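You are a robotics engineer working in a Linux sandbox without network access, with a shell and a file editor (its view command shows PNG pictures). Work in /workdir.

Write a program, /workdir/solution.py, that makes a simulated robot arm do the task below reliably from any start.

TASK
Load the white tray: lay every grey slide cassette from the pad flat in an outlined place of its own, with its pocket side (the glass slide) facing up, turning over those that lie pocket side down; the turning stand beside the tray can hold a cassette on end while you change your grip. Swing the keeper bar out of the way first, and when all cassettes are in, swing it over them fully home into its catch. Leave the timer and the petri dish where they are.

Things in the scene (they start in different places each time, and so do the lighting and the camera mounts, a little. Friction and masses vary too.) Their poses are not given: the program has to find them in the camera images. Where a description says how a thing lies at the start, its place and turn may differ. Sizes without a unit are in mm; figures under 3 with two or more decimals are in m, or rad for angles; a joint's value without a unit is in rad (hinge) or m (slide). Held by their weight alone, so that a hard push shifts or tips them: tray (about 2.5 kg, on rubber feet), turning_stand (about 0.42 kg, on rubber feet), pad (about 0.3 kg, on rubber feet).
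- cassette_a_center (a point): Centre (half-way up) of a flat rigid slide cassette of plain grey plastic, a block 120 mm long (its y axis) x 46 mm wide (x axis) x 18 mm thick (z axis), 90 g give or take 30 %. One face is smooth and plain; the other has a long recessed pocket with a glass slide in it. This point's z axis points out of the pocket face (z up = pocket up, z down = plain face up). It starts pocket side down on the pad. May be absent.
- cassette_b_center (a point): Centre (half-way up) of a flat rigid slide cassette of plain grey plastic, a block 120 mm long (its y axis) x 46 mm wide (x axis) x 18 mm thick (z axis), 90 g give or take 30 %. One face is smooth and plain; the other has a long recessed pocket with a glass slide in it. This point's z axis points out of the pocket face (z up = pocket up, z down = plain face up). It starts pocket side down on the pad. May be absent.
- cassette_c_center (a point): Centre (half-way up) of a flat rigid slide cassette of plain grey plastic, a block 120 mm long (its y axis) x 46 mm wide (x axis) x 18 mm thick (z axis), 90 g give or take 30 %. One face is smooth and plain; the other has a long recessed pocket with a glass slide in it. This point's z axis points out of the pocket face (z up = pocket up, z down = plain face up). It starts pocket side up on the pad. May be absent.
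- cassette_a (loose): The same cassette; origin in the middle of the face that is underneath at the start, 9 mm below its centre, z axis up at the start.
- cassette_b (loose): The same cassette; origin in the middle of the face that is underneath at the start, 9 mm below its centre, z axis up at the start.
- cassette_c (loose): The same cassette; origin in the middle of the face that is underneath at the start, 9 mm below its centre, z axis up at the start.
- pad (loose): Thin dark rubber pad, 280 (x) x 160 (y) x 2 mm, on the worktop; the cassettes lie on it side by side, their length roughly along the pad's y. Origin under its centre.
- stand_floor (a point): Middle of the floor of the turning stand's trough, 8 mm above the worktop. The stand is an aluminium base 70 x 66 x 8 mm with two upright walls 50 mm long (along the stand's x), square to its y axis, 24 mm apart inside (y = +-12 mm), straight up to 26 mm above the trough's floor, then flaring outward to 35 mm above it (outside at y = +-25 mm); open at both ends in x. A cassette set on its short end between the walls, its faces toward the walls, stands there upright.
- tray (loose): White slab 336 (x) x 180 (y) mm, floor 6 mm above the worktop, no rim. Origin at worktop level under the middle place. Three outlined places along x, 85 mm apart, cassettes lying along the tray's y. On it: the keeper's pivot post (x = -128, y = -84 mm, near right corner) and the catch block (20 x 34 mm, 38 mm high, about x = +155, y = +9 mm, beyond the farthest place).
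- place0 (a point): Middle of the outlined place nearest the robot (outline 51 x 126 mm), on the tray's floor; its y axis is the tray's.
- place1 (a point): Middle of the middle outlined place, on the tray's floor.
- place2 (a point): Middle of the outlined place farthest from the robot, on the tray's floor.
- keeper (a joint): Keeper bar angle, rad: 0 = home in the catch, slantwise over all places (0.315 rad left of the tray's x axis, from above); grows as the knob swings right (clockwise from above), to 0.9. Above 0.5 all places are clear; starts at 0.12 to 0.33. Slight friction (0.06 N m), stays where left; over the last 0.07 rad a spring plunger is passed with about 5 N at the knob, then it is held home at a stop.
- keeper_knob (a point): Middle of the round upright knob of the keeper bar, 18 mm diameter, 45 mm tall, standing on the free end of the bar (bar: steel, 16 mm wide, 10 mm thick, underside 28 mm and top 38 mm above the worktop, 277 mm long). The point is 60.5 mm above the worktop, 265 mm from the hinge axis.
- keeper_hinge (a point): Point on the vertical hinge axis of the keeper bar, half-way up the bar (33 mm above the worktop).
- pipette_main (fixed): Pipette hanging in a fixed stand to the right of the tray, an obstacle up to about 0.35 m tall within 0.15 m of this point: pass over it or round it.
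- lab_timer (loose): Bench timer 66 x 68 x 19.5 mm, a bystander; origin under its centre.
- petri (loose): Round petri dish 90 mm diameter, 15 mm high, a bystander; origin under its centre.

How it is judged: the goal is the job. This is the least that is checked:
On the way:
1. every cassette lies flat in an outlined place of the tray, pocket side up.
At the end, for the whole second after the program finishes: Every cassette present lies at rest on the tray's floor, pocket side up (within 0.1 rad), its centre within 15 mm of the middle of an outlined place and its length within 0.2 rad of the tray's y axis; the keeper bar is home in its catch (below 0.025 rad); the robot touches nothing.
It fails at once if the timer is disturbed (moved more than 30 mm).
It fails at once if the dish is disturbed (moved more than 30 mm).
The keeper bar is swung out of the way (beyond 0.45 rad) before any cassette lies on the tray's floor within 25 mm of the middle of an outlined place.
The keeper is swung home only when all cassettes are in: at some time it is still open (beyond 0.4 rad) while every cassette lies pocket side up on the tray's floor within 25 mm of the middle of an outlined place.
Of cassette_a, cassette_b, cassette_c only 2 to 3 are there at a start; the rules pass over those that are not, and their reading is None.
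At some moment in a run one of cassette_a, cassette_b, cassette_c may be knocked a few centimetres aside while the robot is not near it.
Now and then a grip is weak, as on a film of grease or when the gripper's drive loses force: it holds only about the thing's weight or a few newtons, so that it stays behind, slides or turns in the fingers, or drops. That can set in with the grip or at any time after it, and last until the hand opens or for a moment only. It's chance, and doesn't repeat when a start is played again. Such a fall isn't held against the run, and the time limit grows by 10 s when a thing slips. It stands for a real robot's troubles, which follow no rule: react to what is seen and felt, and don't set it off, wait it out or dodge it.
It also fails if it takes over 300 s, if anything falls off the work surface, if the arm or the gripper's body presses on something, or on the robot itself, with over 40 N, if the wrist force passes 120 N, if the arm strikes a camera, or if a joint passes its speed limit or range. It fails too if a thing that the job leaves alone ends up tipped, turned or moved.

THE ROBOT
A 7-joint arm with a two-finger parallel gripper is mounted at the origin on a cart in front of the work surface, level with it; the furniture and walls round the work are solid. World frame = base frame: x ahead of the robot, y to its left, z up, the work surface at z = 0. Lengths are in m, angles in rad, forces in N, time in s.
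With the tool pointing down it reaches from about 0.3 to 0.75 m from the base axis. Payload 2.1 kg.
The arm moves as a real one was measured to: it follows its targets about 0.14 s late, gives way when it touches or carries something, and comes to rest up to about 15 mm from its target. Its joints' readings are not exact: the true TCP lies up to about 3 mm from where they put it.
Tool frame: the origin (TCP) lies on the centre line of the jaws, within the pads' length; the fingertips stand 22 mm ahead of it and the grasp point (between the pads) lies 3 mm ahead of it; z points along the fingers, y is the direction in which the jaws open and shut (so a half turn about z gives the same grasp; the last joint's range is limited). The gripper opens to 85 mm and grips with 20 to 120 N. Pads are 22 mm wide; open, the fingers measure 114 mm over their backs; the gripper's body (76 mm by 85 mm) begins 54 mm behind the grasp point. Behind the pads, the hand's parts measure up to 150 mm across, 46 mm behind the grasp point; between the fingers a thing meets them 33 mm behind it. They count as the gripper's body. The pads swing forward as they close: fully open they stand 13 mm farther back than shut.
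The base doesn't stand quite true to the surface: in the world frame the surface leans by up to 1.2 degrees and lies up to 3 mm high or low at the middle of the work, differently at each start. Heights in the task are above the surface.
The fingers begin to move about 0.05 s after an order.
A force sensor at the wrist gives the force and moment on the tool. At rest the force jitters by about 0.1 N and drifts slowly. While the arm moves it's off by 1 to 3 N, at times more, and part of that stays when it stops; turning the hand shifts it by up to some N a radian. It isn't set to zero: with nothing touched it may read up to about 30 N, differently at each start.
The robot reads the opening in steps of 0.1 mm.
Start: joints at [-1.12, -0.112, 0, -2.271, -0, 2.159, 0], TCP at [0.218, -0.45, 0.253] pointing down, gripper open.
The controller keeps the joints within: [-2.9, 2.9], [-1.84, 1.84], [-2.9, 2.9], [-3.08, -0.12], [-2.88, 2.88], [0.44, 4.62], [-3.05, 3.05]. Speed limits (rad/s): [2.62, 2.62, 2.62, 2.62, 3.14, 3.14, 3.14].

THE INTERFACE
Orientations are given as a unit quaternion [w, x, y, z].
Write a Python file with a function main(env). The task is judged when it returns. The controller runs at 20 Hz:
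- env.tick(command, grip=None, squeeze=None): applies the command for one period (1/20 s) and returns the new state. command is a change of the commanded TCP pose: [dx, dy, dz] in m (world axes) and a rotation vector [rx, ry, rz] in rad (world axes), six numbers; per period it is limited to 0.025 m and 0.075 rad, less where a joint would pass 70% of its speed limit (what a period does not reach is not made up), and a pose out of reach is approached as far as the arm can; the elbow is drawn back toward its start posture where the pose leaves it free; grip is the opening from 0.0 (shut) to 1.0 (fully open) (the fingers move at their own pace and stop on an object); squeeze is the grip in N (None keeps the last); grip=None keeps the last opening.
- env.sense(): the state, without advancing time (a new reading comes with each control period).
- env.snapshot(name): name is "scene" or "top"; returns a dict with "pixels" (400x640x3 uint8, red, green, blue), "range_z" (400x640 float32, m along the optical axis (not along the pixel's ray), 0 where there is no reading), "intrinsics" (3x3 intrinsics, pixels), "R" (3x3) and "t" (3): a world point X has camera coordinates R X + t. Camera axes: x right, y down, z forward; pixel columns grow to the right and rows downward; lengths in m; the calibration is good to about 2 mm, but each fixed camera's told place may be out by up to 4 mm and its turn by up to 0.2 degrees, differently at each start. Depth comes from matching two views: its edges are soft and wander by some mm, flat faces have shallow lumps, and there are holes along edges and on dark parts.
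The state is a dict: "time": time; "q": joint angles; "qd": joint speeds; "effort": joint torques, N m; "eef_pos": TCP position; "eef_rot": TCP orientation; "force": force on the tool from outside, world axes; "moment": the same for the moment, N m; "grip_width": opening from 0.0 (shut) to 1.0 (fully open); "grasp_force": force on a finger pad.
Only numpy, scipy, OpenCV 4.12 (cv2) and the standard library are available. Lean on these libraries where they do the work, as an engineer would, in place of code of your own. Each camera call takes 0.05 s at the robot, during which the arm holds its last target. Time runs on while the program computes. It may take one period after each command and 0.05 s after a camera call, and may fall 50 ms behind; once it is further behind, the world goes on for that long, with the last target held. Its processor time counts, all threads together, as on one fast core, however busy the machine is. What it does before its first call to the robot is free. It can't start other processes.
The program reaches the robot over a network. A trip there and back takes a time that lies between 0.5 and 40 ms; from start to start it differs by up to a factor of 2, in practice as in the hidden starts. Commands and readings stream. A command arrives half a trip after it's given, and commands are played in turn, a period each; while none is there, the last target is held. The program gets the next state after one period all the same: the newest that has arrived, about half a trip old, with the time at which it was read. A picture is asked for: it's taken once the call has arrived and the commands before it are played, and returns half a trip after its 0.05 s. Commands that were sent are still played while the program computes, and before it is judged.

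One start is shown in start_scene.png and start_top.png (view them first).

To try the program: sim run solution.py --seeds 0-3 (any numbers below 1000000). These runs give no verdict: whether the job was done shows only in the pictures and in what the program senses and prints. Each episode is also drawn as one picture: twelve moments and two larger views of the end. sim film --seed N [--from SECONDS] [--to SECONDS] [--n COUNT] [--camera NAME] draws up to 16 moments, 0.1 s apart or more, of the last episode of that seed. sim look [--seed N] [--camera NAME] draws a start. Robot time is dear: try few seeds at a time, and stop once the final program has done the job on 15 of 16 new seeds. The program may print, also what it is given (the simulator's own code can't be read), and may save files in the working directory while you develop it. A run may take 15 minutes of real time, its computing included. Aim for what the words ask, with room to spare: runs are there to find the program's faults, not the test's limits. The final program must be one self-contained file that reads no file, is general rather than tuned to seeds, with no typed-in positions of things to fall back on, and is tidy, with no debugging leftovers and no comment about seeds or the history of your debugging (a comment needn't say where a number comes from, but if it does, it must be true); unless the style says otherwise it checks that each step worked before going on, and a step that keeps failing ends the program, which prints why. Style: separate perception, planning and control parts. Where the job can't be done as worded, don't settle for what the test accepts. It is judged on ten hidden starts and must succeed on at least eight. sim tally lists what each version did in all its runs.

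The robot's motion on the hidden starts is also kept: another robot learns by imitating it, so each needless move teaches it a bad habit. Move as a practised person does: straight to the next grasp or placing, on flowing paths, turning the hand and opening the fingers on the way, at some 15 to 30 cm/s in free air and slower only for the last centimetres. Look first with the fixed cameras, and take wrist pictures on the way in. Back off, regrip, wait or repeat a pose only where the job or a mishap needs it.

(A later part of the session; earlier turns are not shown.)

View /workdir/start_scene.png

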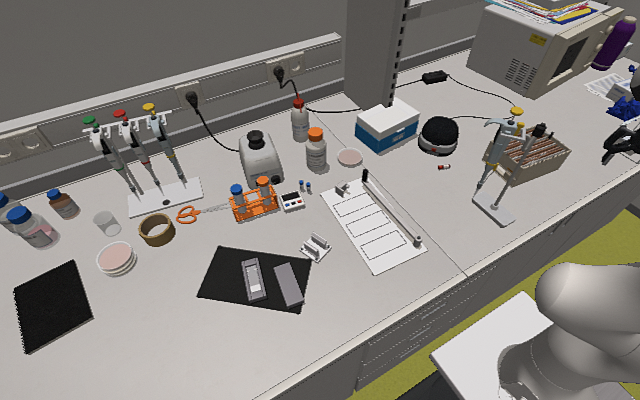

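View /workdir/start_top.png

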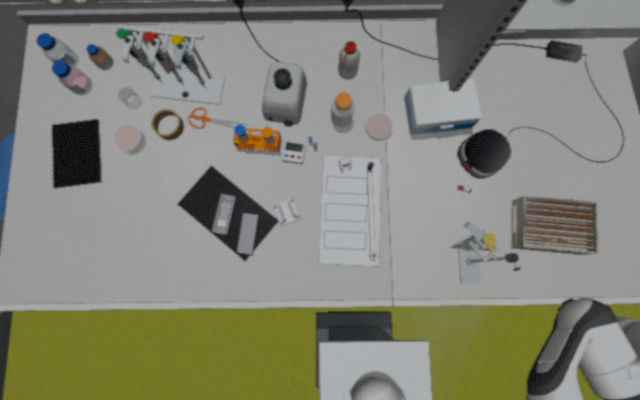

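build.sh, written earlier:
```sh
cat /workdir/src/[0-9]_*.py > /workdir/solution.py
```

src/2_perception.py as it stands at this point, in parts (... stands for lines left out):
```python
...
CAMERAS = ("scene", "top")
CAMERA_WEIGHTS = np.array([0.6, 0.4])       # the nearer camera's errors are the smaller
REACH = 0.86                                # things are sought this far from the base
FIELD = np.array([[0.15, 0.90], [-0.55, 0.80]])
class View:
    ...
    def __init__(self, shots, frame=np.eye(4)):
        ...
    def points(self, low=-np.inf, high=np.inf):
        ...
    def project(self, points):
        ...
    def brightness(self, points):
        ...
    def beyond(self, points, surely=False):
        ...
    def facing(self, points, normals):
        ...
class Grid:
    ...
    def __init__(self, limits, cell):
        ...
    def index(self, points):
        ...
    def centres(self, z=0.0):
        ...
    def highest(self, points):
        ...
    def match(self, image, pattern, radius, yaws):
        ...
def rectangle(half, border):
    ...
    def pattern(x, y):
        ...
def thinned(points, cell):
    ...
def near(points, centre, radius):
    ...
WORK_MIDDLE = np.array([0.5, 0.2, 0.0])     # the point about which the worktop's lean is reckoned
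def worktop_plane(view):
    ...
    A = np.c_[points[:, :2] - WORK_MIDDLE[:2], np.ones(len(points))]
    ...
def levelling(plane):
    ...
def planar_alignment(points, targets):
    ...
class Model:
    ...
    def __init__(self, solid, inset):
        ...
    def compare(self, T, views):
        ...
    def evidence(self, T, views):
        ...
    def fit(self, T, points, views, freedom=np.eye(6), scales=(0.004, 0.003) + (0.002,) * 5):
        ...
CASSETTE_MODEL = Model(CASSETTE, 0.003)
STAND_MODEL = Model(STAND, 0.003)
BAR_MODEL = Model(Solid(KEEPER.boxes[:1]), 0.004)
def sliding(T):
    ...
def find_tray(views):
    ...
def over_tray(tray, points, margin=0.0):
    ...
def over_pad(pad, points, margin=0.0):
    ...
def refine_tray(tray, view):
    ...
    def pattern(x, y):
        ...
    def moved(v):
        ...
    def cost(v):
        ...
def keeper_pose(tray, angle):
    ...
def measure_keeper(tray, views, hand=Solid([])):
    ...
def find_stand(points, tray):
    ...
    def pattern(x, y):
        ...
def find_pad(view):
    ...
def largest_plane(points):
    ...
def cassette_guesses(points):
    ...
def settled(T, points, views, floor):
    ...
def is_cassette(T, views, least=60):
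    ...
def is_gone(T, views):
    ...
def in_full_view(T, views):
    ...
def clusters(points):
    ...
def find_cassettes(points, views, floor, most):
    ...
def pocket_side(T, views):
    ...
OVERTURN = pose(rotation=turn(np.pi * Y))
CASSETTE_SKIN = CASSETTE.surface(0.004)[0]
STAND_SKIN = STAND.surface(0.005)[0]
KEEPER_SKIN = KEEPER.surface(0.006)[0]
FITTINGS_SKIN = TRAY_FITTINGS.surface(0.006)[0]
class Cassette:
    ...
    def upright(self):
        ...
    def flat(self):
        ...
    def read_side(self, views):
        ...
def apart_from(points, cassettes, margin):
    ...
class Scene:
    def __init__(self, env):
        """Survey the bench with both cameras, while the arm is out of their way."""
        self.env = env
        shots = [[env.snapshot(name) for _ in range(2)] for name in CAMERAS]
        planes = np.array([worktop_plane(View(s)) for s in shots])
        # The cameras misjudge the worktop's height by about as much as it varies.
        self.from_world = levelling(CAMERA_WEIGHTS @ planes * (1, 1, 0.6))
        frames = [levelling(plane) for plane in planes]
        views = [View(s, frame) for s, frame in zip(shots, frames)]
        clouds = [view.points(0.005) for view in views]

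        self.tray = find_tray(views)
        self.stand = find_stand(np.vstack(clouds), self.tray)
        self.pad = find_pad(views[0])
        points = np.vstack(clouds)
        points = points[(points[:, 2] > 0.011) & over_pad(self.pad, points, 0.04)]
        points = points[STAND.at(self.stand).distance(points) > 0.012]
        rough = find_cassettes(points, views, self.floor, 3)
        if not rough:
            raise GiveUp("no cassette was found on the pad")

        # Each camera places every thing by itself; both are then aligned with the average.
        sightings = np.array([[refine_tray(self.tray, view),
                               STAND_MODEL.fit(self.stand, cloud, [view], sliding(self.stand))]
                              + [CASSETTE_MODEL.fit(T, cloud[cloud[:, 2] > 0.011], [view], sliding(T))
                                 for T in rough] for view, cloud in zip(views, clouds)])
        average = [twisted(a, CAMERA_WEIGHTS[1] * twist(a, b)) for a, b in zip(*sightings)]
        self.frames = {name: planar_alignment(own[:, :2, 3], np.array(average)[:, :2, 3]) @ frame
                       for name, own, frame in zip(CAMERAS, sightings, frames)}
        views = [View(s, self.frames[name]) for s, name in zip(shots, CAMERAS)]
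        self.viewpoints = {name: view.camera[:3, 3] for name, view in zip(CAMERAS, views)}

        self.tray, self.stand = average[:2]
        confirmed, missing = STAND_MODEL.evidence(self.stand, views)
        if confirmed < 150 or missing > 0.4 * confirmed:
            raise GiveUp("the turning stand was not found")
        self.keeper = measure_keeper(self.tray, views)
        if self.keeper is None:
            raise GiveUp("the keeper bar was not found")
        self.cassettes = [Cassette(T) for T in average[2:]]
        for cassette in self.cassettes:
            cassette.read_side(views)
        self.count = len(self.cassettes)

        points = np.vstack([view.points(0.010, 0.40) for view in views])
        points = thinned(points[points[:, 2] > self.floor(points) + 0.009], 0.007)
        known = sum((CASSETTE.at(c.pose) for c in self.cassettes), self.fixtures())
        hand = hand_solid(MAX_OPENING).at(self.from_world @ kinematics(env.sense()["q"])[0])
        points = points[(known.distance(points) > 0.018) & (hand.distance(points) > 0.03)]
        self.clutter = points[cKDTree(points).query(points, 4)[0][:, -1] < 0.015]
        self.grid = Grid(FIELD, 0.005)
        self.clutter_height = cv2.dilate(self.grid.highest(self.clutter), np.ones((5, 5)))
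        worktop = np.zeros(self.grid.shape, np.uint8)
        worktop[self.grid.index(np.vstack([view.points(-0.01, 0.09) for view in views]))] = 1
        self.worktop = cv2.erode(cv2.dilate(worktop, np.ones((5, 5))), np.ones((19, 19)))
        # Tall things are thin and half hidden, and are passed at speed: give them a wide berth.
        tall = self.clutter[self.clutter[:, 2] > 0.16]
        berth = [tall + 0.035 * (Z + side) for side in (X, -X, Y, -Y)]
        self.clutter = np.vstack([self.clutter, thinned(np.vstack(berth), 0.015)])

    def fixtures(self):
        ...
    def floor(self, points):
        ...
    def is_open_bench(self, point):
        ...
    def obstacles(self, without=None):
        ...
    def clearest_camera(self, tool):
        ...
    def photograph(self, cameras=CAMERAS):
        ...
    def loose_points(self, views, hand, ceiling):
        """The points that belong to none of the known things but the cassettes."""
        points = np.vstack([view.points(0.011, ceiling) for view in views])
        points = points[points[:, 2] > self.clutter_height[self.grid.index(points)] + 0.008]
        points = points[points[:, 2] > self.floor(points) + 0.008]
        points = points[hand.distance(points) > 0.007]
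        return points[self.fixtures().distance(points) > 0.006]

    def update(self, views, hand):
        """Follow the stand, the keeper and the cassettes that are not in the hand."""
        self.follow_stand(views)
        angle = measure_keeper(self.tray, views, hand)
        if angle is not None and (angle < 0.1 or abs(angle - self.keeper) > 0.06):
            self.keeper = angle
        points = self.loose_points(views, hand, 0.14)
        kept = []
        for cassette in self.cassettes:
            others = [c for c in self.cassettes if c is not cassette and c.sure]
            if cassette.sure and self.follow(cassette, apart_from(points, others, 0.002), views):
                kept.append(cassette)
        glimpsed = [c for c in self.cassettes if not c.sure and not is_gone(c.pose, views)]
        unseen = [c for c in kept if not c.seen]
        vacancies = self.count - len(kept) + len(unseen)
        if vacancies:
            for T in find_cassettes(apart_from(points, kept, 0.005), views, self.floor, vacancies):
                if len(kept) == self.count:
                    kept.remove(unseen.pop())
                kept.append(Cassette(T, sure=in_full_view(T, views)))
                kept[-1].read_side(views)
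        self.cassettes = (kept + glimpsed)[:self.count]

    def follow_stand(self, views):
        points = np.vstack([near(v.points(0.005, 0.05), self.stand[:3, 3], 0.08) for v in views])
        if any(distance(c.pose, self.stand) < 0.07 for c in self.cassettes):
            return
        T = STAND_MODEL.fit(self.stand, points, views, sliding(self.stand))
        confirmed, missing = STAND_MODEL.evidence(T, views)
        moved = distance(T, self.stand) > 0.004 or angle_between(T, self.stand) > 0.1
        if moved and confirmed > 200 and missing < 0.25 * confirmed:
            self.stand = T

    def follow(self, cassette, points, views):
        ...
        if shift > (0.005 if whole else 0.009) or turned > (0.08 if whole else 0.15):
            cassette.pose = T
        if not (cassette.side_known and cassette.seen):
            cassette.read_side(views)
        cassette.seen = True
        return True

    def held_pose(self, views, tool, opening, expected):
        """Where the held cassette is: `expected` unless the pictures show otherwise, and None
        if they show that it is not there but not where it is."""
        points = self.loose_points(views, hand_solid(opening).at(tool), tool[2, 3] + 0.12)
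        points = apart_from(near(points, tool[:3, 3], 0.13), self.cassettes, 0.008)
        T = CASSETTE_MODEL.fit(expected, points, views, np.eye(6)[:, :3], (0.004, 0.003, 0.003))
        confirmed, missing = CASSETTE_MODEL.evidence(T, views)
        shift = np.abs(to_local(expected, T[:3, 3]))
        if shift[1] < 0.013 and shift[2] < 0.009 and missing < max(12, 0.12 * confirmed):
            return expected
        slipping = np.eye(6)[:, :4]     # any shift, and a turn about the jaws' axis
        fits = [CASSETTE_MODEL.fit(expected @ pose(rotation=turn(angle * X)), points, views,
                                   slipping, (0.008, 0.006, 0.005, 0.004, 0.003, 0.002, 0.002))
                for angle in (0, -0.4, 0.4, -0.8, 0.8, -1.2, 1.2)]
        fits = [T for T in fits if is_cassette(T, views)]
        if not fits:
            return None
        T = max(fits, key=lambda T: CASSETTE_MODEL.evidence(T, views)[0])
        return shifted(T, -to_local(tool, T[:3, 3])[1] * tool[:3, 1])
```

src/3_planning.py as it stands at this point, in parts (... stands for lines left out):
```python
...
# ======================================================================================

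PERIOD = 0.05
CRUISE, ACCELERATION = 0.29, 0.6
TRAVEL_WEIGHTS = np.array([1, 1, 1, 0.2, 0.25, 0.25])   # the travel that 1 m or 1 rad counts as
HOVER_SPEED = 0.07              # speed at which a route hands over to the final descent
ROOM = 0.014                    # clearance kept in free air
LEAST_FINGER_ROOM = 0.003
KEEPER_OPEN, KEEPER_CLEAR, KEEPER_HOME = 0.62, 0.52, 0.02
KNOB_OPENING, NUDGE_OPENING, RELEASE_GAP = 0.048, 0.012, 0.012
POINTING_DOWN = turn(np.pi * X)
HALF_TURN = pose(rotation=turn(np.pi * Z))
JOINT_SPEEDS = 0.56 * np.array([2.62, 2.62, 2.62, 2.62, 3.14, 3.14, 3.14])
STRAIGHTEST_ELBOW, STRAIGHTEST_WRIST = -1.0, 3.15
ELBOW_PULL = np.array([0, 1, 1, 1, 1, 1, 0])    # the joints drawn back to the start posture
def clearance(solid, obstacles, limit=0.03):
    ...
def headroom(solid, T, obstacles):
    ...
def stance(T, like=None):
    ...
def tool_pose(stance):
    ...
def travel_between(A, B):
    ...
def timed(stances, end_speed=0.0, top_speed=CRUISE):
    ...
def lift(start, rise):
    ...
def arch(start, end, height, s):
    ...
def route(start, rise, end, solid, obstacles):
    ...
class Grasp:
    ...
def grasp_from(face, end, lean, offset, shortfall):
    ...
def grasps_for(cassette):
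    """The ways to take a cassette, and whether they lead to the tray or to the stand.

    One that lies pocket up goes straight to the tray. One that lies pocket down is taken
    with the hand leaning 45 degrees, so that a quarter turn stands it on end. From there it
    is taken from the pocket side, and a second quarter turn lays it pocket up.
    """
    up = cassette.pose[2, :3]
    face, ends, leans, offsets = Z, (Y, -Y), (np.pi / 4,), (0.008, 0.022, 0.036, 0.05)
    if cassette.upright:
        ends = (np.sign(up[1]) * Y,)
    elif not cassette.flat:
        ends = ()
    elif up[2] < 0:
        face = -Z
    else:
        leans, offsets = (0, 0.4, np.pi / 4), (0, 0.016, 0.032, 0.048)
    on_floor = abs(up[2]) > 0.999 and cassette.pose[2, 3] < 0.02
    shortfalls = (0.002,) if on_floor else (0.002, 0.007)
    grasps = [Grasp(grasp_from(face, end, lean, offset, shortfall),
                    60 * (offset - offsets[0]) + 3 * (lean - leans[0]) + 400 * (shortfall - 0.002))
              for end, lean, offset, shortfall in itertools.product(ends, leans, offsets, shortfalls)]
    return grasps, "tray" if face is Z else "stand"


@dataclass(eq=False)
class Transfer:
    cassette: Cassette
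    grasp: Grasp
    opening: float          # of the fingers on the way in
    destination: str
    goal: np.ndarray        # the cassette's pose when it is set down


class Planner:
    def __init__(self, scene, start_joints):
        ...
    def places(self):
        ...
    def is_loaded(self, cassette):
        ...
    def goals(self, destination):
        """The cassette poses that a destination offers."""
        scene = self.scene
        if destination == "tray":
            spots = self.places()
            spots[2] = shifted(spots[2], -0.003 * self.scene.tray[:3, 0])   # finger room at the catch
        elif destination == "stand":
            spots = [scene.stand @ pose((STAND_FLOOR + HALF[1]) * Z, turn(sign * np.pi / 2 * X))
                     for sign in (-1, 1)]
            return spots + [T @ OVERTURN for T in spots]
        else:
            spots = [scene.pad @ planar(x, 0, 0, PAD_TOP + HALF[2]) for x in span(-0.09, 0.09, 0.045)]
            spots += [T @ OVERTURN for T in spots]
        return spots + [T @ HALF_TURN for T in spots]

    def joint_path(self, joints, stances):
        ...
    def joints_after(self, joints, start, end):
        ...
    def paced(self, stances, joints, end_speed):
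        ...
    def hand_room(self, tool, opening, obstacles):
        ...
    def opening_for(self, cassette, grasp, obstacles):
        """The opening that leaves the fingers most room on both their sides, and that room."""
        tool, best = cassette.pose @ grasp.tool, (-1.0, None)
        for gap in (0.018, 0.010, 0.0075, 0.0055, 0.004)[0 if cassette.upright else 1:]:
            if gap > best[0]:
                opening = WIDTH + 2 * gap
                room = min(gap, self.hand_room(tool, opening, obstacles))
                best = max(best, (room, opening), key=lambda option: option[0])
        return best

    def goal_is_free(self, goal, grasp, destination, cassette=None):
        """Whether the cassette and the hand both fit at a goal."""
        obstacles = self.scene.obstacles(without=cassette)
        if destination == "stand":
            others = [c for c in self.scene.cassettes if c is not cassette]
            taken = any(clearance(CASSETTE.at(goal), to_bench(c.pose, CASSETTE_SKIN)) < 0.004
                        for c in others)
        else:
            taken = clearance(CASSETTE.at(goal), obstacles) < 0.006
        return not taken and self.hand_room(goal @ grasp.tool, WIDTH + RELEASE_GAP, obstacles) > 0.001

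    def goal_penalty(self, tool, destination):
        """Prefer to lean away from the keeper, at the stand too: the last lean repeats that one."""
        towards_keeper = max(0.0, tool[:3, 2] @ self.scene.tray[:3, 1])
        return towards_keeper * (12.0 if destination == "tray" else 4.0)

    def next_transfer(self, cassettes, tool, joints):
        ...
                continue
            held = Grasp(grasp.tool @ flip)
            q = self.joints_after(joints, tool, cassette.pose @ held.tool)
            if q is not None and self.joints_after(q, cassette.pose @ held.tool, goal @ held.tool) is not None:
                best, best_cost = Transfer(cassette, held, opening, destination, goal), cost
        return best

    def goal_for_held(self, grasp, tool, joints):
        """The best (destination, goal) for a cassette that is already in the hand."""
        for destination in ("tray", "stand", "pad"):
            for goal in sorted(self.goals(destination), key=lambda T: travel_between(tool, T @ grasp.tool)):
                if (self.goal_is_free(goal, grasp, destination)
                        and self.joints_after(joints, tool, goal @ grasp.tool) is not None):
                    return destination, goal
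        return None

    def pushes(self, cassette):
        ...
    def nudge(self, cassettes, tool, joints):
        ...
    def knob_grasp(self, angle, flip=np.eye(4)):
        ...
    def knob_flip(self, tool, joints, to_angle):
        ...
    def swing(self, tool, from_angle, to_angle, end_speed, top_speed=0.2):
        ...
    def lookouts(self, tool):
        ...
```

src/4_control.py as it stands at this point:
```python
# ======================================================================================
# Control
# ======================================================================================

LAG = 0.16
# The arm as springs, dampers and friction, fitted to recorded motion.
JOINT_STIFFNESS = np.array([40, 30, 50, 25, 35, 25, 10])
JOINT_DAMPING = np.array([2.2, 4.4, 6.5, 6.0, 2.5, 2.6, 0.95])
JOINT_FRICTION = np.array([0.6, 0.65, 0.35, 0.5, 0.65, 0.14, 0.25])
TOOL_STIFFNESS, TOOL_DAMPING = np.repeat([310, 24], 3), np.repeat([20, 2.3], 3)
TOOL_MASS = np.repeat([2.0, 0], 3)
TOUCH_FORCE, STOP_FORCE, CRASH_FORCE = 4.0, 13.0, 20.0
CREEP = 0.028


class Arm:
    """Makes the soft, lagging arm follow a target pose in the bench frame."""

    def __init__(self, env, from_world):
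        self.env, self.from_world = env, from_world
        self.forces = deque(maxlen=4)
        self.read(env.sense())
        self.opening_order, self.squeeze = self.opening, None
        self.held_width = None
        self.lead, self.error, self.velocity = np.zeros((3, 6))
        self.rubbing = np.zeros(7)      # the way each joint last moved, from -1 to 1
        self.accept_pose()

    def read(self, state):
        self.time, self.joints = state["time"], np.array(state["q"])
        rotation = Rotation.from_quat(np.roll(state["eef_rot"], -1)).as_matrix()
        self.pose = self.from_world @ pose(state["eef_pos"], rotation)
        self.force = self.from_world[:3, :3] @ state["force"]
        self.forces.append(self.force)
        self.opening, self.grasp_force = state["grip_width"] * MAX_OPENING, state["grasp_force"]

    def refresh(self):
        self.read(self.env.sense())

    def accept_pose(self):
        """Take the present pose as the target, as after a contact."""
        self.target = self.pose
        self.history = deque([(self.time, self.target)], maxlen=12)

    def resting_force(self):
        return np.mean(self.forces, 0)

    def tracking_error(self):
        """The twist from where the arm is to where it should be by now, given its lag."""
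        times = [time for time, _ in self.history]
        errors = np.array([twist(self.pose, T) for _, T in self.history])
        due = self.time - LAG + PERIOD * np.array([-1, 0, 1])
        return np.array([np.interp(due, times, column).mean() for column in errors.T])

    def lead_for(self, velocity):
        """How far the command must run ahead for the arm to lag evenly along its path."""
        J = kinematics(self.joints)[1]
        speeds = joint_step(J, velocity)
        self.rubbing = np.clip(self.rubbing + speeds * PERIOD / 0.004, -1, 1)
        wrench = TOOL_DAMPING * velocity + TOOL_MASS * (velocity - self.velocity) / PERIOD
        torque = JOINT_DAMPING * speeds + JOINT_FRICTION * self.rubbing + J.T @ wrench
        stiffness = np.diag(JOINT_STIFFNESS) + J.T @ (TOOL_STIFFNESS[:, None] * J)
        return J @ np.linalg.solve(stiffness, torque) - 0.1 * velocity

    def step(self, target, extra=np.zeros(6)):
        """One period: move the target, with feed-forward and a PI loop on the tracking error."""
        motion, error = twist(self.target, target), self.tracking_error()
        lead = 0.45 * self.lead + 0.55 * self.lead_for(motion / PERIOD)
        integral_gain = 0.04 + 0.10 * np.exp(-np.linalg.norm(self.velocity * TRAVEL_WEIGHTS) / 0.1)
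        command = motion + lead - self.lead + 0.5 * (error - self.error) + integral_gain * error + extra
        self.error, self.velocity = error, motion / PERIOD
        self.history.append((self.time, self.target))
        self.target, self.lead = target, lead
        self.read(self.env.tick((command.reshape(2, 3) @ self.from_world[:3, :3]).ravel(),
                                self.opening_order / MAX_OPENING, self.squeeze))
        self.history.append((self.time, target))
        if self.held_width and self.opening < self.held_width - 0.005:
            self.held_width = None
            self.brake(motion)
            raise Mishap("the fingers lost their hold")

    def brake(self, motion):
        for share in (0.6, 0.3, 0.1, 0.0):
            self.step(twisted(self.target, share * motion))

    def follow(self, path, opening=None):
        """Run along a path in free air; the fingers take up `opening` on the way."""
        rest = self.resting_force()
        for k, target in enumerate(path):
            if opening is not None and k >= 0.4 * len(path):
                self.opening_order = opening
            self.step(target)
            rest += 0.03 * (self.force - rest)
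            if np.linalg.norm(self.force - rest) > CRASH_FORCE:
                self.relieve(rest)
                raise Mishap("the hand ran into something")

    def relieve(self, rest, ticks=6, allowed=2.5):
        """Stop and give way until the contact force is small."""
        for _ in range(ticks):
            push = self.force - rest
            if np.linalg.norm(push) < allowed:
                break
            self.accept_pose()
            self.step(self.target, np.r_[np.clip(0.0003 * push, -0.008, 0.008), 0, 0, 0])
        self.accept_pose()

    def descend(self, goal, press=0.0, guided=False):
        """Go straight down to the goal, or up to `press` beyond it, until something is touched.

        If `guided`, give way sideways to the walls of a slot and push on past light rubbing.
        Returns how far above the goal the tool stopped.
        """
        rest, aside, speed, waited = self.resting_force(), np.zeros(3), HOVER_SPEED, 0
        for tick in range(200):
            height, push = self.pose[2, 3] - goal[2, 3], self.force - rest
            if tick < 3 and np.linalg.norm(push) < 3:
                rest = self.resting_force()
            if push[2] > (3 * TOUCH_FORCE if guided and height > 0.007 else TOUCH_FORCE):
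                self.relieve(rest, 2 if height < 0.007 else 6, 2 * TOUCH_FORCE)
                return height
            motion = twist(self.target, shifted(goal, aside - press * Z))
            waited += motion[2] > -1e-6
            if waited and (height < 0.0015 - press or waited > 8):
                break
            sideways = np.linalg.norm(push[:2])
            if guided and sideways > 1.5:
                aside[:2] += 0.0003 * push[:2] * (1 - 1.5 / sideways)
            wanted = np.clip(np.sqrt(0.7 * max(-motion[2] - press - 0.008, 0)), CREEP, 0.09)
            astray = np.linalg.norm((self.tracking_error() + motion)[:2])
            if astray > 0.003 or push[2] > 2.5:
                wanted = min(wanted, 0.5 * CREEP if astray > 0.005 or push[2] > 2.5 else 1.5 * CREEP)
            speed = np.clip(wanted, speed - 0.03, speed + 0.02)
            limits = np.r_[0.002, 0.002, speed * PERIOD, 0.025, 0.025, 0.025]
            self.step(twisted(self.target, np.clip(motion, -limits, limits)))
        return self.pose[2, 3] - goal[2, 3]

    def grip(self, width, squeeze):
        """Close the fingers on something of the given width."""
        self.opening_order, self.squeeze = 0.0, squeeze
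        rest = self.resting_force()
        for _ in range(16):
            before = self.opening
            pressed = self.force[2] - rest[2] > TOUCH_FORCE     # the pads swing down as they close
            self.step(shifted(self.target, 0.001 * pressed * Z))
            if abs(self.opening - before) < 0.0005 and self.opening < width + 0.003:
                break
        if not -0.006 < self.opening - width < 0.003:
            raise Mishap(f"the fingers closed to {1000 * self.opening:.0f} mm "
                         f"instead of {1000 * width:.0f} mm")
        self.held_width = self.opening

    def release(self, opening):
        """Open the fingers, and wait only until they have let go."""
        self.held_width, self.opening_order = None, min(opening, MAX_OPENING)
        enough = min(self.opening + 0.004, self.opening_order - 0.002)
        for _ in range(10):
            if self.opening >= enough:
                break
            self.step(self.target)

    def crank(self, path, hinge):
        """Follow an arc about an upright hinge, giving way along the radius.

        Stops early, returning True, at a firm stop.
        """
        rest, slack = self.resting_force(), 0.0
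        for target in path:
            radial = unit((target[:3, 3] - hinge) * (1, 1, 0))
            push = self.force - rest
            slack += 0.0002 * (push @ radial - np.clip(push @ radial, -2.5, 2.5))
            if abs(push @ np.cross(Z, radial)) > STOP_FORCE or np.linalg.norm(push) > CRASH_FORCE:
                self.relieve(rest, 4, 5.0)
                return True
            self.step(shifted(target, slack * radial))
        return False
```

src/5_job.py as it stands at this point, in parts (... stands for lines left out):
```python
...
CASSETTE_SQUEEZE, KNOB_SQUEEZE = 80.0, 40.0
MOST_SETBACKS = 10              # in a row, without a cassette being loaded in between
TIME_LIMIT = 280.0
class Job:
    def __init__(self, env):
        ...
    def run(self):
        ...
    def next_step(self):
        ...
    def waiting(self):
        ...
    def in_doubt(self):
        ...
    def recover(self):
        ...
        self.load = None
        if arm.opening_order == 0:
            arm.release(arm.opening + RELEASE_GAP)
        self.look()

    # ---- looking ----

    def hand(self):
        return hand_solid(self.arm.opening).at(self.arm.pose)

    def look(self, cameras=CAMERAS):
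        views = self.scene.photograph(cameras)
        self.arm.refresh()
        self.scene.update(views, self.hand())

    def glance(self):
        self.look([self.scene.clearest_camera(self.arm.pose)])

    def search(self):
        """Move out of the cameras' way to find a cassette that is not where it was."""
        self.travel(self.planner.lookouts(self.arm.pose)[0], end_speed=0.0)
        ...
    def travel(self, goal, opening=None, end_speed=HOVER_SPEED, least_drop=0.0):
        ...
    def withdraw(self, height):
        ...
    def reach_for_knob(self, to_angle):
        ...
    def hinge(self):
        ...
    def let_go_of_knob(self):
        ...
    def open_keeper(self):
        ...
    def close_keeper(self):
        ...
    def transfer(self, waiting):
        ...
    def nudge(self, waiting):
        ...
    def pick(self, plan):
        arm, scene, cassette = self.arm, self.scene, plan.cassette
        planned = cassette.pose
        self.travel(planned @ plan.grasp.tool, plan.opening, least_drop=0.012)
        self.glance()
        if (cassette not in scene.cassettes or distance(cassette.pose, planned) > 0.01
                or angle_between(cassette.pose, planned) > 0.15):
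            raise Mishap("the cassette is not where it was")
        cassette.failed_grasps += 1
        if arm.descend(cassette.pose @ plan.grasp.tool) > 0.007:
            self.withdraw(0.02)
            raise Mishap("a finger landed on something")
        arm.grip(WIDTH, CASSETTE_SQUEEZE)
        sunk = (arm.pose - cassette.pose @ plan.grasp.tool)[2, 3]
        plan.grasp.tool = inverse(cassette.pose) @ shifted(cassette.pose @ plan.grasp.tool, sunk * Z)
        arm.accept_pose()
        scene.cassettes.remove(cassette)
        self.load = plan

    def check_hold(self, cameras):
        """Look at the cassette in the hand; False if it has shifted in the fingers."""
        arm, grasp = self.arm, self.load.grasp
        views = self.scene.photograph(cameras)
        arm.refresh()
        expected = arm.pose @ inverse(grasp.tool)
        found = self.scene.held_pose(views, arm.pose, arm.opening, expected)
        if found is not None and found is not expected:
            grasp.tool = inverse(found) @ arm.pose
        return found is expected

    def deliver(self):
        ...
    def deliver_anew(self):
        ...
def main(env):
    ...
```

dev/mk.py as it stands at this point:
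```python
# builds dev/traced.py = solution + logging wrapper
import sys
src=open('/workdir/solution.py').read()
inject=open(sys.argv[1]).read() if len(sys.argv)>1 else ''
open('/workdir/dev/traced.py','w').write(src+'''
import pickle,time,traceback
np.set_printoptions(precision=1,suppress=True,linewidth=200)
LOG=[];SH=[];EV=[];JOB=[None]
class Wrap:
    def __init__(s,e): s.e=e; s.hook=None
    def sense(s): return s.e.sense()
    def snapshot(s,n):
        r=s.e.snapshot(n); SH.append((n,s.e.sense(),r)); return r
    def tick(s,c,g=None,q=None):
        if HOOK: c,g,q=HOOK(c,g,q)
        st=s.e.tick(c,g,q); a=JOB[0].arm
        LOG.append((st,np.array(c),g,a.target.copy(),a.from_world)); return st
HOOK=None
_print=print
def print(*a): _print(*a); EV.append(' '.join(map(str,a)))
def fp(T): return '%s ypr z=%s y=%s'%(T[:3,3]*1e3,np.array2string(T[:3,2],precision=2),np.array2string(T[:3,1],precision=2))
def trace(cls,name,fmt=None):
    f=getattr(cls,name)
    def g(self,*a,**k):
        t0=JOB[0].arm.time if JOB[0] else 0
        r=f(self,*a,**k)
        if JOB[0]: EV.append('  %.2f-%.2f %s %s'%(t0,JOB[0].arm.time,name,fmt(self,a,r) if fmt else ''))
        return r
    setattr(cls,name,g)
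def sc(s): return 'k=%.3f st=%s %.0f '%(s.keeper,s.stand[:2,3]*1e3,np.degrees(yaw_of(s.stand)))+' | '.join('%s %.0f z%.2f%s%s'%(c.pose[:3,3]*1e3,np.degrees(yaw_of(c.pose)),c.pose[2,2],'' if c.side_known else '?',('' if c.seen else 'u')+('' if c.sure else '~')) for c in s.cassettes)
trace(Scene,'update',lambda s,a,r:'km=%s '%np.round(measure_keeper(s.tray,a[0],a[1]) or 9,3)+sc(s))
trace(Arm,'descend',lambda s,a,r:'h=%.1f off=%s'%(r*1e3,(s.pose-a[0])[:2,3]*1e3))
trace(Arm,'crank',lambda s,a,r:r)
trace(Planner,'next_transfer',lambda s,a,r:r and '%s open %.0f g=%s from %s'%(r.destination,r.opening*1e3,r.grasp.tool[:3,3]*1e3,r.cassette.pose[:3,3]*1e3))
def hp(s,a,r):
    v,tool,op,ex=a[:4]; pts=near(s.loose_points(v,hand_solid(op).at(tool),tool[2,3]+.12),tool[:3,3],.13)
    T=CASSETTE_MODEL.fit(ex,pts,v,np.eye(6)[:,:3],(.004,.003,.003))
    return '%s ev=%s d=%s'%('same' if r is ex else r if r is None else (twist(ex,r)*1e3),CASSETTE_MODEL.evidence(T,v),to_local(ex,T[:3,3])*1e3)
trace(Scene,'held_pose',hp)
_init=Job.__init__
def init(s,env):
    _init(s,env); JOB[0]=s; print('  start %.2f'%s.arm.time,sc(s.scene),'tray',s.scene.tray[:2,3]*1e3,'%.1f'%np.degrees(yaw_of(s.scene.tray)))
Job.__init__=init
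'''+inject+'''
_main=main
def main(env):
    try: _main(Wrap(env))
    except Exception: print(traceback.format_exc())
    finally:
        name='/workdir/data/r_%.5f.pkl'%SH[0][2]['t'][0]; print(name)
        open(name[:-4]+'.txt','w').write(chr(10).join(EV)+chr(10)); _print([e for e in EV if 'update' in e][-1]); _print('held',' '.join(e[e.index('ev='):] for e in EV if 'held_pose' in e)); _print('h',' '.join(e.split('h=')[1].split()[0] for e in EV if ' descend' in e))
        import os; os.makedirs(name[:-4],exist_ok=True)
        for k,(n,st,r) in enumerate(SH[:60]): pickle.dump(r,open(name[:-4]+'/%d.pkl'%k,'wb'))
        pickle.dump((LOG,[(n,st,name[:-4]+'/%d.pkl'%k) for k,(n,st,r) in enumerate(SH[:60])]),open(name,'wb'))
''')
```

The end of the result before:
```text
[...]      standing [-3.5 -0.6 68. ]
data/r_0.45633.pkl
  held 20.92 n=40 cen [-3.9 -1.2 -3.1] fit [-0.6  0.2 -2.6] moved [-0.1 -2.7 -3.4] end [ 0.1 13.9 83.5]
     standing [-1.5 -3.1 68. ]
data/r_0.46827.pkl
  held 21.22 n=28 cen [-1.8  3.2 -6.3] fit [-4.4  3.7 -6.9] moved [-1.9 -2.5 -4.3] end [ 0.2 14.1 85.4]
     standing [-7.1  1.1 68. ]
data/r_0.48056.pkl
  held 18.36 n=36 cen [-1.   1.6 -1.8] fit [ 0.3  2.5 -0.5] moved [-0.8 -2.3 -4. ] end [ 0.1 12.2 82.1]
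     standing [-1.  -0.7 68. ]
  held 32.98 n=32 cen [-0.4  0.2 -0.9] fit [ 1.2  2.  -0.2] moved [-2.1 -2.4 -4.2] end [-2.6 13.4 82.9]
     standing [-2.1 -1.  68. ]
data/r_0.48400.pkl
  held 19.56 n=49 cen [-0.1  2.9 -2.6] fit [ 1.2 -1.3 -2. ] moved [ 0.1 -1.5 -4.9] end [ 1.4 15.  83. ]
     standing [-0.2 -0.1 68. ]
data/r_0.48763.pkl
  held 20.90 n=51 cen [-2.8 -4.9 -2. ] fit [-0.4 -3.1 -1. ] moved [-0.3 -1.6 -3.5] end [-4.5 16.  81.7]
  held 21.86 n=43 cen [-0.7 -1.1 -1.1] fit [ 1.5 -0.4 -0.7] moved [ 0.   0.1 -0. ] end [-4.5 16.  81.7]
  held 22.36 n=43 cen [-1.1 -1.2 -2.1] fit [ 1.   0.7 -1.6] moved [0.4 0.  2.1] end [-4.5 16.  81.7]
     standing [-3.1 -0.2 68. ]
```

```bash
cd /workdir; python3 - <<'E'
def rep(a,b):
    global s
    assert a in s,a
    s=s.replace(a,b)
p='src/2_perception.py'; s=open(p).read()
rep('''    def update(self, views, hand):
        """Follow the stand, the keeper and the cassettes that are not in the hand."""
''','''    def update(self, views, hand, held=0):
        """Follow the stand, the keeper and the cassettes; `hand` includes the `held` one."""
        count = self.count - held
''')
a=s.index("        vacancies = self.count"); b=s.index("    def follow_stand")
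s=s[:a]+s[a:b].replace("self.count","count")+s[b:]
rep("        self.follow_stand(views)\n","        self.follow_stand(views, hand)\n")
rep("""    def follow_stand(self, views):
        points = np.vstack([near(v.points(0.005, 0.05), self.stand[:3, 3], 0.08) for v in views])
        if any(distance(c.pose, self.stand) < 0.07 for c in self.cassettes):
            return
""","""    def follow_stand(self, views, hand):
        centre = self.stand[:3, 3]
        if hand.distance(centre) < 0.08 or any(distance(c.pose, self.stand) < 0.08 for c in self.cassettes):
            return
        points = np.vstack([near(view.points(0.005, 0.05), centre, 0.08) for view in views])
""")
rep('''    def held_pose(self, views, tool, opening, expected):
        """Where the held cassette is: `expected` unless the pictures show otherwise, and None
        if they show that it is not there but not where it is."""
        points = self.loose_points(views, hand_solid(opening).at(tool), tool[2, 3] + 0.12)
        points = apart_from(near(points, tool[:3, 3], 0.13), self.cassettes, 0.008)
''','''    def points_in_hand(self, views, tool):
        points = self.loose_points(views, hand_solid(WIDTH).at(tool), tool[2, 3] + 0.12)
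        return apart_from(near(points, tool[:3, 3], 0.13), self.cassettes, 0.008)

    def upper_end_offset(self, views, tool, expected):
        """How far, square to its faces, the top of a cassette held on end is seen to be from
        where the arm's joints put it. This also takes in the cameras' own error."""
        x, y, z = to_local(expected, self.points_in_hand(views, tool)).T
        top = (np.abs(y * np.sign(expected[2, 1]) - HALF[1]) < 0.01) & (np.abs(x) < 0.035) & (np.abs(z) < 0.022)
        return z[top].mean() if top.sum() >= 15 else 0.0

    def held_pose(self, views, tool, expected):
        """Where the held cassette is: `expected` unless the pictures show otherwise, and None
        if they show that it is not there but not where it is."""
        points = self.points_in_hand(views, tool)
''')
open(p,'w').write(s)

p='src/3_planning.py'; s=open(p).read()
rep('''    def goal_for_held(self, grasp, tool, joints):
        """The best (destination, goal) for a cassette that is already in the hand."""
        for destination in ("tray", "stand", "pad"):
            for goal in sorted(self.goals(destination), key=lambda T: travel_between(tool, T @ grasp.tool)):
''','''    def goal_for_held(self, grasp, tool, joints, destinations):
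        """The first of the destinations, and a goal there, that suits a cassette in the hand."""
        for destination in destinations:
            def cost(goal):
                put = goal @ grasp.tool
                return travel_between(tool, put) / CRUISE + self.goal_penalty(put, destination)

            for goal in sorted(self.goals(destination), key=cost):
''')
rep("    goal: np.ndarray        # the cassette's pose when it is set down\n","    goal: np.ndarray        # the cassette's pose when it is set down\n    setbacks: int = 0\n")
rep("""            spots = [scene.pad @ planar(x, 0, 0, PAD_TOP + HALF[2]) for x in span(-0.09, 0.09, 0.045)]
""","""            spots = [scene.pad @ planar(x, 0, yaw, PAD_TOP + HALF[2])
                     for x in span(-0.09, 0.09, 0.045) for yaw in (0, 0.5, np.pi / 2)]
""")
rep("""            taken = clearance(CASSETTE.at(goal), obstacles) < 0.006
""","""            taken = clearance(CASSETTE.at(goal), obstacles) < (0.006 if destination == "tray" else 0.025)
""")
rep("""        return towards_keeper * (12.0 if destination == "tray" else 4.0)""","""        return towards_keeper * {"tray": 12.0, "stand": 4.0, "pad": 0.0}[destination]""")
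open(p,'w').write(s)

p='src/4_control.py'; s=open(p).read()
rep("""(3 * TOUCH_FORCE if guided and height > 0.007 else TOUCH_FORCE):
                self.relieve(rest, 2 if height < 0.007 else 6, 2 * TOUCH_FORCE)
""","""(2 * TOUCH_FORCE if guided and height > ARRIVED else TOUCH_FORCE):
                self.relieve(rest, 2 * TOUCH_FORCE if height < ARRIVED else 2.0)
""")
rep("def relieve(self, rest, ticks=6, allowed=2.5):","def relieve(self, rest, allowed=2.5):")
rep("for _ in range(ticks):","for _ in range(8):")
rep("self.relieve(rest, 4, 5.0)","self.relieve(rest, 6.0)")
rep("CREEP = 0.028\n","CREEP = 0.028                   # speed over the last millimetres\nARRIVED = 0.010                 # a touch this close above a goal is the expected one\n")
open(p,'w').write(s)

p='src/5_job.py'; s=open(p).read()
a=s.index("    def hand(self)"); b=s.index("    def glance(")
s=s[:a]+'''    def photograph(self, cameras):
        """Pictures, and the tool's pose when they were taken."""
        tool, views = self.arm.pose, self.scene.photograph(cameras)
        self.arm.refresh()
        return views, tool

    def look(self, cameras=CAMERAS):
        views, tool = self.photograph(cameras)
        self.scene.update(views, hand_solid(self.arm.opening).at(tool))

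'''+s[b:]
a=s.index("    def check_hold("); b=s.index("def main(")
s=s[:a]+'''    def check_hold(self, views, tool):
        """Measure the cassette in the hand. Returns whether it is as it was, and whether it
        was made out at all."""
        grasp = self.load.grasp
        expected = tool @ inverse(grasp.tool)
        found = self.scene.held_pose(views, tool, expected)
        if found is not None:
            grasp.tool = inverse(found) @ tool
            self.scene.update(views, hand_solid(WIDTH).at(tool) + CASSETTE.at(found), held=1)
        return found is expected, found is not None

    def deliver(self):
        arm, scene, plan = self.arm, self.scene, self.load
        self.travel(plan.goal @ plan.grasp.tool, least_drop=0.025)
        views, tool = self.photograph([scene.clearest_camera(arm.pose)])
        if not self.check_hold(views, tool)[0]:
            raise Mishap("the cassette has shifted in the fingers")
        if not self.planner.goal_is_free(plan.goal, plan.grasp, plan.destination, slack=0.003):
            raise Mishap(f"something is in the way on the {plan.destination}")
        if plan.destination == "stand":
            self.insert(scene.upper_end_offset(views, tool, tool @ inverse(plan.grasp.tool)))
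        elif arm.descend(plan.goal @ plan.grasp.tool, press=0.008) > ARRIVED:
            raise Mishap(f"the cassette met something above the {plan.destination}")
        cassette, self.load = plan.cassette, None
        lying = arm.pose @ inverse(plan.grasp.tool)
        cassette.pose = shifted(plan.goal, (lying - plan.goal)[:3, 3] * (1, 1, 0))
        cassette.seen, cassette.failed_grasps = False, 0
        scene.cassettes.append(cassette)
        if plan.destination == "stand":
            arm.release(WIDTH + 2 * FINGER_GAPS[0])
        else:
            arm.release(WIDTH + RELEASE_GAP)
            self.look(["scene"])

    def insert(self, seen_offset):
        """Lower the cassette into the trough; if it catches on a wall, try a little to the side."""
        plan = self.load
        correction = np.clip(-0.7 * seen_offset, -0.006, 0.006)
        for step in (0, 0.004, -0.004, 0.008, -0.008):
            aside = (correction + step * np.copysign(1, correction)) * plan.goal[:3, 2]
            height = self.arm.descend(shifted(plan.goal @ plan.grasp.tool, aside), press=0.008, guided=True)
            if height < ARRIVED:
                return
            self.withdraw(0.009)
        raise Mishap("the cassette does not go into the stand")

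    def deliver_anew(self):
        """Measure how the cassette sits in the hand, and take it wherever that allows."""
        arm, plan = self.arm, self.load
        plan.setbacks += 1
        made_out = self.check_hold(*self.photograph(CAMERAS))[1]
        choice = None
        if made_out and plan.setbacks < 3:
            choice = self.planner.goal_for_held(plan.grasp, arm.target, arm.joints, ("tray", "stand", "pad"))
        if choice is None:
            self.put_down()
        else:
            plan.destination, plan.goal = choice
            self.deliver()

    def put_down(self):
        """Lower a cassette whose hold is in doubt onto a free part of the pad, to regrip it."""
        arm, plan = self.arm, self.load
        lean = np.sign(to_local(pose(rotation=plan.grasp.tool[:3, :3]), Z)[2])
        plan.grasp = Grasp(grasp_from(-lean * Z, Y, 0.0, 0.0, 0.002))
        choice = self.planner.goal_for_held(plan.grasp, arm.target, arm.joints, ("pad",))
        if choice is None:
            raise Mishap("there is nowhere to put the cassette down")
        goal = choice[1] @ plan.grasp.tool
        self.travel(goal, least_drop=0.1)
        arm.descend(goal, press=0.004)
        self.load = None
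        arm.release(MAX_OPENING)
        self.withdraw(0.06)
        self.look()


'''+s[b:]
rep("> 0.007:\n            self.withdraw(0.02)","> 0.007:\n            self.withdraw(0.02)")
open(p,'w').write(s)
p='src/3_planning.py'; s=open(p).read()
rep("destination, cassette=None):","destination, cassette=None, slack=0.0):")
rep("""            taken = clearance(CASSETTE.at(goal), obstacles) < (0.006 if destination == "tray" else 0.025)
""","""            needed = 0.006 if destination == "tray" else 0.02
            taken = clearance(CASSETTE.at(goal), obstacles) < needed - slack
""")
rep("obstacles) > 0.001\n","obstacles) > 0.001 - slack\n")
rep("for gap in (0.018, 0.010, 0.0075, 0.0055, 0.004)[0 if cassette.upright else 1:]:","for gap in FINGER_GAPS if cassette.upright else FINGER_GAPS[1:]:")
rep("LEAST_FINGER_ROOM =","FINGER_GAPS = (0.018, 0.010, 0.0075, 0.0055, 0.004)    # between an open finger and the cassette\nLEAST_FINGER_ROOM =")
open(p,'w').write(s)
p='src/5_job.py'; s=open(p).read()
rep("""        lean = np.sign(to_local(pose(rotation=plan.grasp.tool[:3, :3]), Z)[2])
        plan.grasp = Grasp(grasp_from(-lean * Z, Y, 0.0, 0.0, 0.002))
        choice = self.planner.goal_for_held(plan.grasp, arm.target, arm.joints, ("pad",))
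        if choice is None:
""","""        choice = self.planner.goal_for_held(plan.grasp, arm.target, arm.joints, ("pad",))
        if choice is None:
            plan.grasp = Grasp(grasp_from(Z, Y, 0.0, 0.0, 0.002))
            choice = self.planner.goal_for_held(plan.grasp, arm.target, arm.joints, ("pad",))
        if choice is None:
""")
open(p,'w').write(s)
p='dev/mk.py'; s=open(p).read()
rep("v,tool,op,ex=a[:4]; pts=near(s.loose_points(v,hand_solid(op).at(tool),tool[2,3]+.12),tool[:3,3],.13)","v,tool,ex=a[:3]; pts=s.points_in_hand(v,tool)")
rep("trace(Scene,'held_pose',hp)","trace(Scene,'held_pose',hp)\ntrace(Scene,'upper_end_offset',lambda s,a,r:'%.1f'%(r*1e3))\ntrace(Job,'put_down')")
rep("_print('held',' '.join(e[e.index('ev='):] for e in EV if 'held_pose' in e));","_print('held',' '.join(e[e.index(' d=')+3:] for e in EV if 'held_pose' in e),'end',[e.split()[-1] for e in EV if 'upper_end' in e]);")
open(p,'w').write(s)
E
sh dev/build.sh; python3 dev/mk.py; sim run dev/traced.py --seeds 3;  sim run dev/traced.py --seeds 8-12
```

```text
seed 3: ran (35.88 s, 0.52 s of it while the program computed)
  peaks (forces smoothed over 0.04 s; joint_speed as a share of its limit): {'wrist_N': 9.39, 'joint_speed': 0.56}
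  printed:
      start 0.47 k=0.256 st=[464.7 197.3] 21 [428.6 375.3  11. ] 86 z1.00 | [371.3 305.1  11. ] -90 z-1.00 tray [532.5  53. ] 2.9
    Done: every cassette is in the tray and the keeper is home.
    /workdir/data/r_0.45526.pkl
      34.52-34.52 update km=-0.007 k=-0.007 st=[464.7 197.3] 21 [446.4  40.5  15. ] -178 z1.00 | [532.5  53.   15. ] 3 z1.00
    held [1.6 0.  4.3] [-2.5  2.6  6.7] [ 0.4 -4.7 -0.6] end ['3.6']
    h 1.5 0.4 -1.7 1.1 -7.1 1.2 -2.3 1.4
seed 3 drawn, picture: /workdir/pics/film_21_3.png
1 run
seed 8: ran (43.96 s, 0.99 s of it while the program computed)
  peaks (forces smoothed over 0.04 s; joint_speed as a share of its limit): {'wrist_N': 9.04, 'joint_speed': 0.62}
  printed:
      start 0.57 k=0.241 st=[451.9 238.2] 26 [496.9 520.4  11. ] -82 z-1.00 | [443.9 358.1  11. ] 101 z1.00 tray [525.3  51.5] -2.8
    Done: every cassette is in the tray and the keeper is home.
    /workdir/data/r_0.45645.pkl
      42.58-42.58 update km=-0.007 k=-0.007 st=[451.9 238.2] 26 [607.6  48.4  15. ] 177 z1.00 | [437.7  55.2  15. ] 177 z1.00
    held [-2.3  7.3 -1.2] [-1.2  1.3 -5.8] [-3.   2.4 -0.4] [-0.2 -1.3 -2. ] end ['1.8']
    h 1.1 1.5 -1.1 0.7 -2.8 0.6 -1.1 1.5 -0.5 1.4
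seed 9: ran (61.51 s, 1.38 s of it while the program computed)
  peaks (forces smoothed over 0.04 s; joint_speed as a share of its limit): {'wrist_N': 10.37, 'joint_speed': 0.66}
  printed:
      start 0.67 k=0.246 st=[443.6 206.9] 35 [428.7 310.7  11. ] -76 z-1.00 | [462.  404.8  11. ] 94 z1.00 | [507.7 481.9  11. ] -87 z-1.00 tray [526.3  50.9] 2.5
    48.0 s: a cassette is out of its place
    Done: every cassette is in the tray and the keeper is home.
    /workdir/data/r_0.46358.pkl
      60.11-60.11 update km=-0.011 k=-0.011 st=[443.6 206.9] 35 [436.7  48.6  15. ] -173 z1.00 | [607.8  53.4  15. ] 3 z1.00 | [526.3  50.3  15. ] 3 z1.00
    held [-2.1  1.3 -1.6] [-1.4 -1.6 -4.1] [ 1.7  3.1 -1.9] [ 0.8  2.1 -3.4] [-3.9  3.2 -3.4] [-1.7  0.8 -0.6] end ['-0.8', '3.8']
    h 1.4 0.6 1.1 1.0 0.2 1.1 -0.6 0.8 -3.0 1.4 0.1 1.4 1.3 0.1 0.6
seed 10: ran (43.38 s, 1.01 s of it while the program computed)
  peaks (forces smoothed over 0.04 s; joint_speed as a share of its limit): {'wrist_N': 10.75, 'joint_speed': 0.55}
  printed:
      start 0.57 k=0.147 st=[394.3 181.7] 23 [388.9 473.5  11. ] -89 z-1.00 | [443.8 552.3  11. ] 91 z1.00 tray [543.4  15.5] 1.2
    28.9 s: something is in the way on the tray
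    Done: every cassette is in the tray and the keeper is home.
    /workdir/data/r_0.45293.pkl
      41.98-41.98 update km=-0.017 k=-0.017 st=[394.3 181.7] 23 [621.9  12.7  15. ] 179 z1.00 | [543.2  15.8  15. ] -179 z1.00
    held [-2.6  2.3  0.2] [ 0.4 -7.7 -5.3] [ 0.9  8.  -2.7] [-0.  10.9 -5.9] [-0.1  3.  -2.8] [ 0.7  2.6 -1.9] end ['0.1']
    h 1.4 0.3 1.1 1.0 0.6 0.8 -0.1 0.7 -0.4 1.3
seed 11: ran (86.37 s, 1.23 s of it while the program computed)
  peaks (forces smoothed over 0.04 s; joint_speed as a share of its limit): {'wrist_N': 14.77, 'joint_speed': 0.58}
  printed:
      start 0.64 k=0.309 st=[557.7 218.8] 30 [358.2 240.8  11. ] -96 z-1.00 | [423.2 317.4  11. ] 87 z1.00 | [480.  382.7  11. ] -101 z-1.00 tray [525.4  52.4] 2.2
    Done: every cassette is in the tray and the keeper is home.
    /workdir/data/r_0.45838.pkl
      84.97-84.97 update km=-0.02 k=-0.020 st=[557.7 218.8] 30 [520.2  54.2  15. ] 2 z1.00 | [440.7  48.5  15. ] -178 z1.00 | [608.   53.8  15. ] -178 z1.00
    held [-3.5 -7.4 -1. ] [ 3.3 -1.1 -2.5] [ 3.1  1.6 -3. ] [-4.   0.3 -1. ] [-4.  -2.2 -2. ] [-4.1  1.1 -0.6] [ 2.9 -3.8 -2.4] [ 3.3 -2.5 -3.6] [ 2.6  1.2 -1.4] [ 3.1  0.9 -2.8] end ['-5.0', '-3.1', '-3.6', '-4.8']
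    h 1.5 1.1 -1.4 0.6 20.8 21.2 -4.6 0.5 -0.3 1.1 -0.1 1.2 1.3 0.7 0.6 0.8 -4.4 0.9 0.8 0.6 26.4 26.3 0.9 1.1 0.5 0.8
seed 12: ran (56.48 s, 0.8 s of it while the program computed)
  peaks (forces smoothed over 0.04 s; joint_speed as a share of its limit): {'wrist_N': 10.97, 'joint_speed': 0.57}
  printed:
      start 0.48 k=0.278 st=[564.1 274.4] 18 [529.4 457.9  11. ] -99 z-1.00 | [478.2 388.8  11. ] -95 z-1.00 tray [537.8  60.7] 1.5
    19.7 s: the cassette does not go into the stand
    Done: every cassette is in the tray and the keeper is home.
    /workdir/data/r_0.46092.pkl
      55.10-55.10 update km=-0.011 k=-0.011 st=[564.1 274.4] 18 [538.3  59.3  15. ] 1 z1.00 | [621.7  61.   15. ] 1 z1.00
    held [-1.2 -1.5 -1. ] [-2.4 -0.2  1.8] [-4.7  0.7 -0.9] [-0.1  1.9 -3.7] [-0.4  0.6 -1.6] [ 0.8 -0.7  1.4] end ['1.1', '0.2', '0.5']
    h 1.3 1.3 24.6 24.8 24.5 24.7 25.0 23.7 -1.0 0.6 -0.7 1.5 22.3 -2.4 0.8 -3.2 0.9
seed 8 drawn, picture: /workdir/pics/film_26_8.png
seed 9 drawn, picture: /workdir/pics/film_26_9.png
seed 10 drawn, picture: /workdir/pics/film_26_10.png
seed 11 drawn, picture: /workdir/pics/film_26_11.png
seed 12 drawn, picture: /workdir/pics/film_26_12.png
5 run
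```

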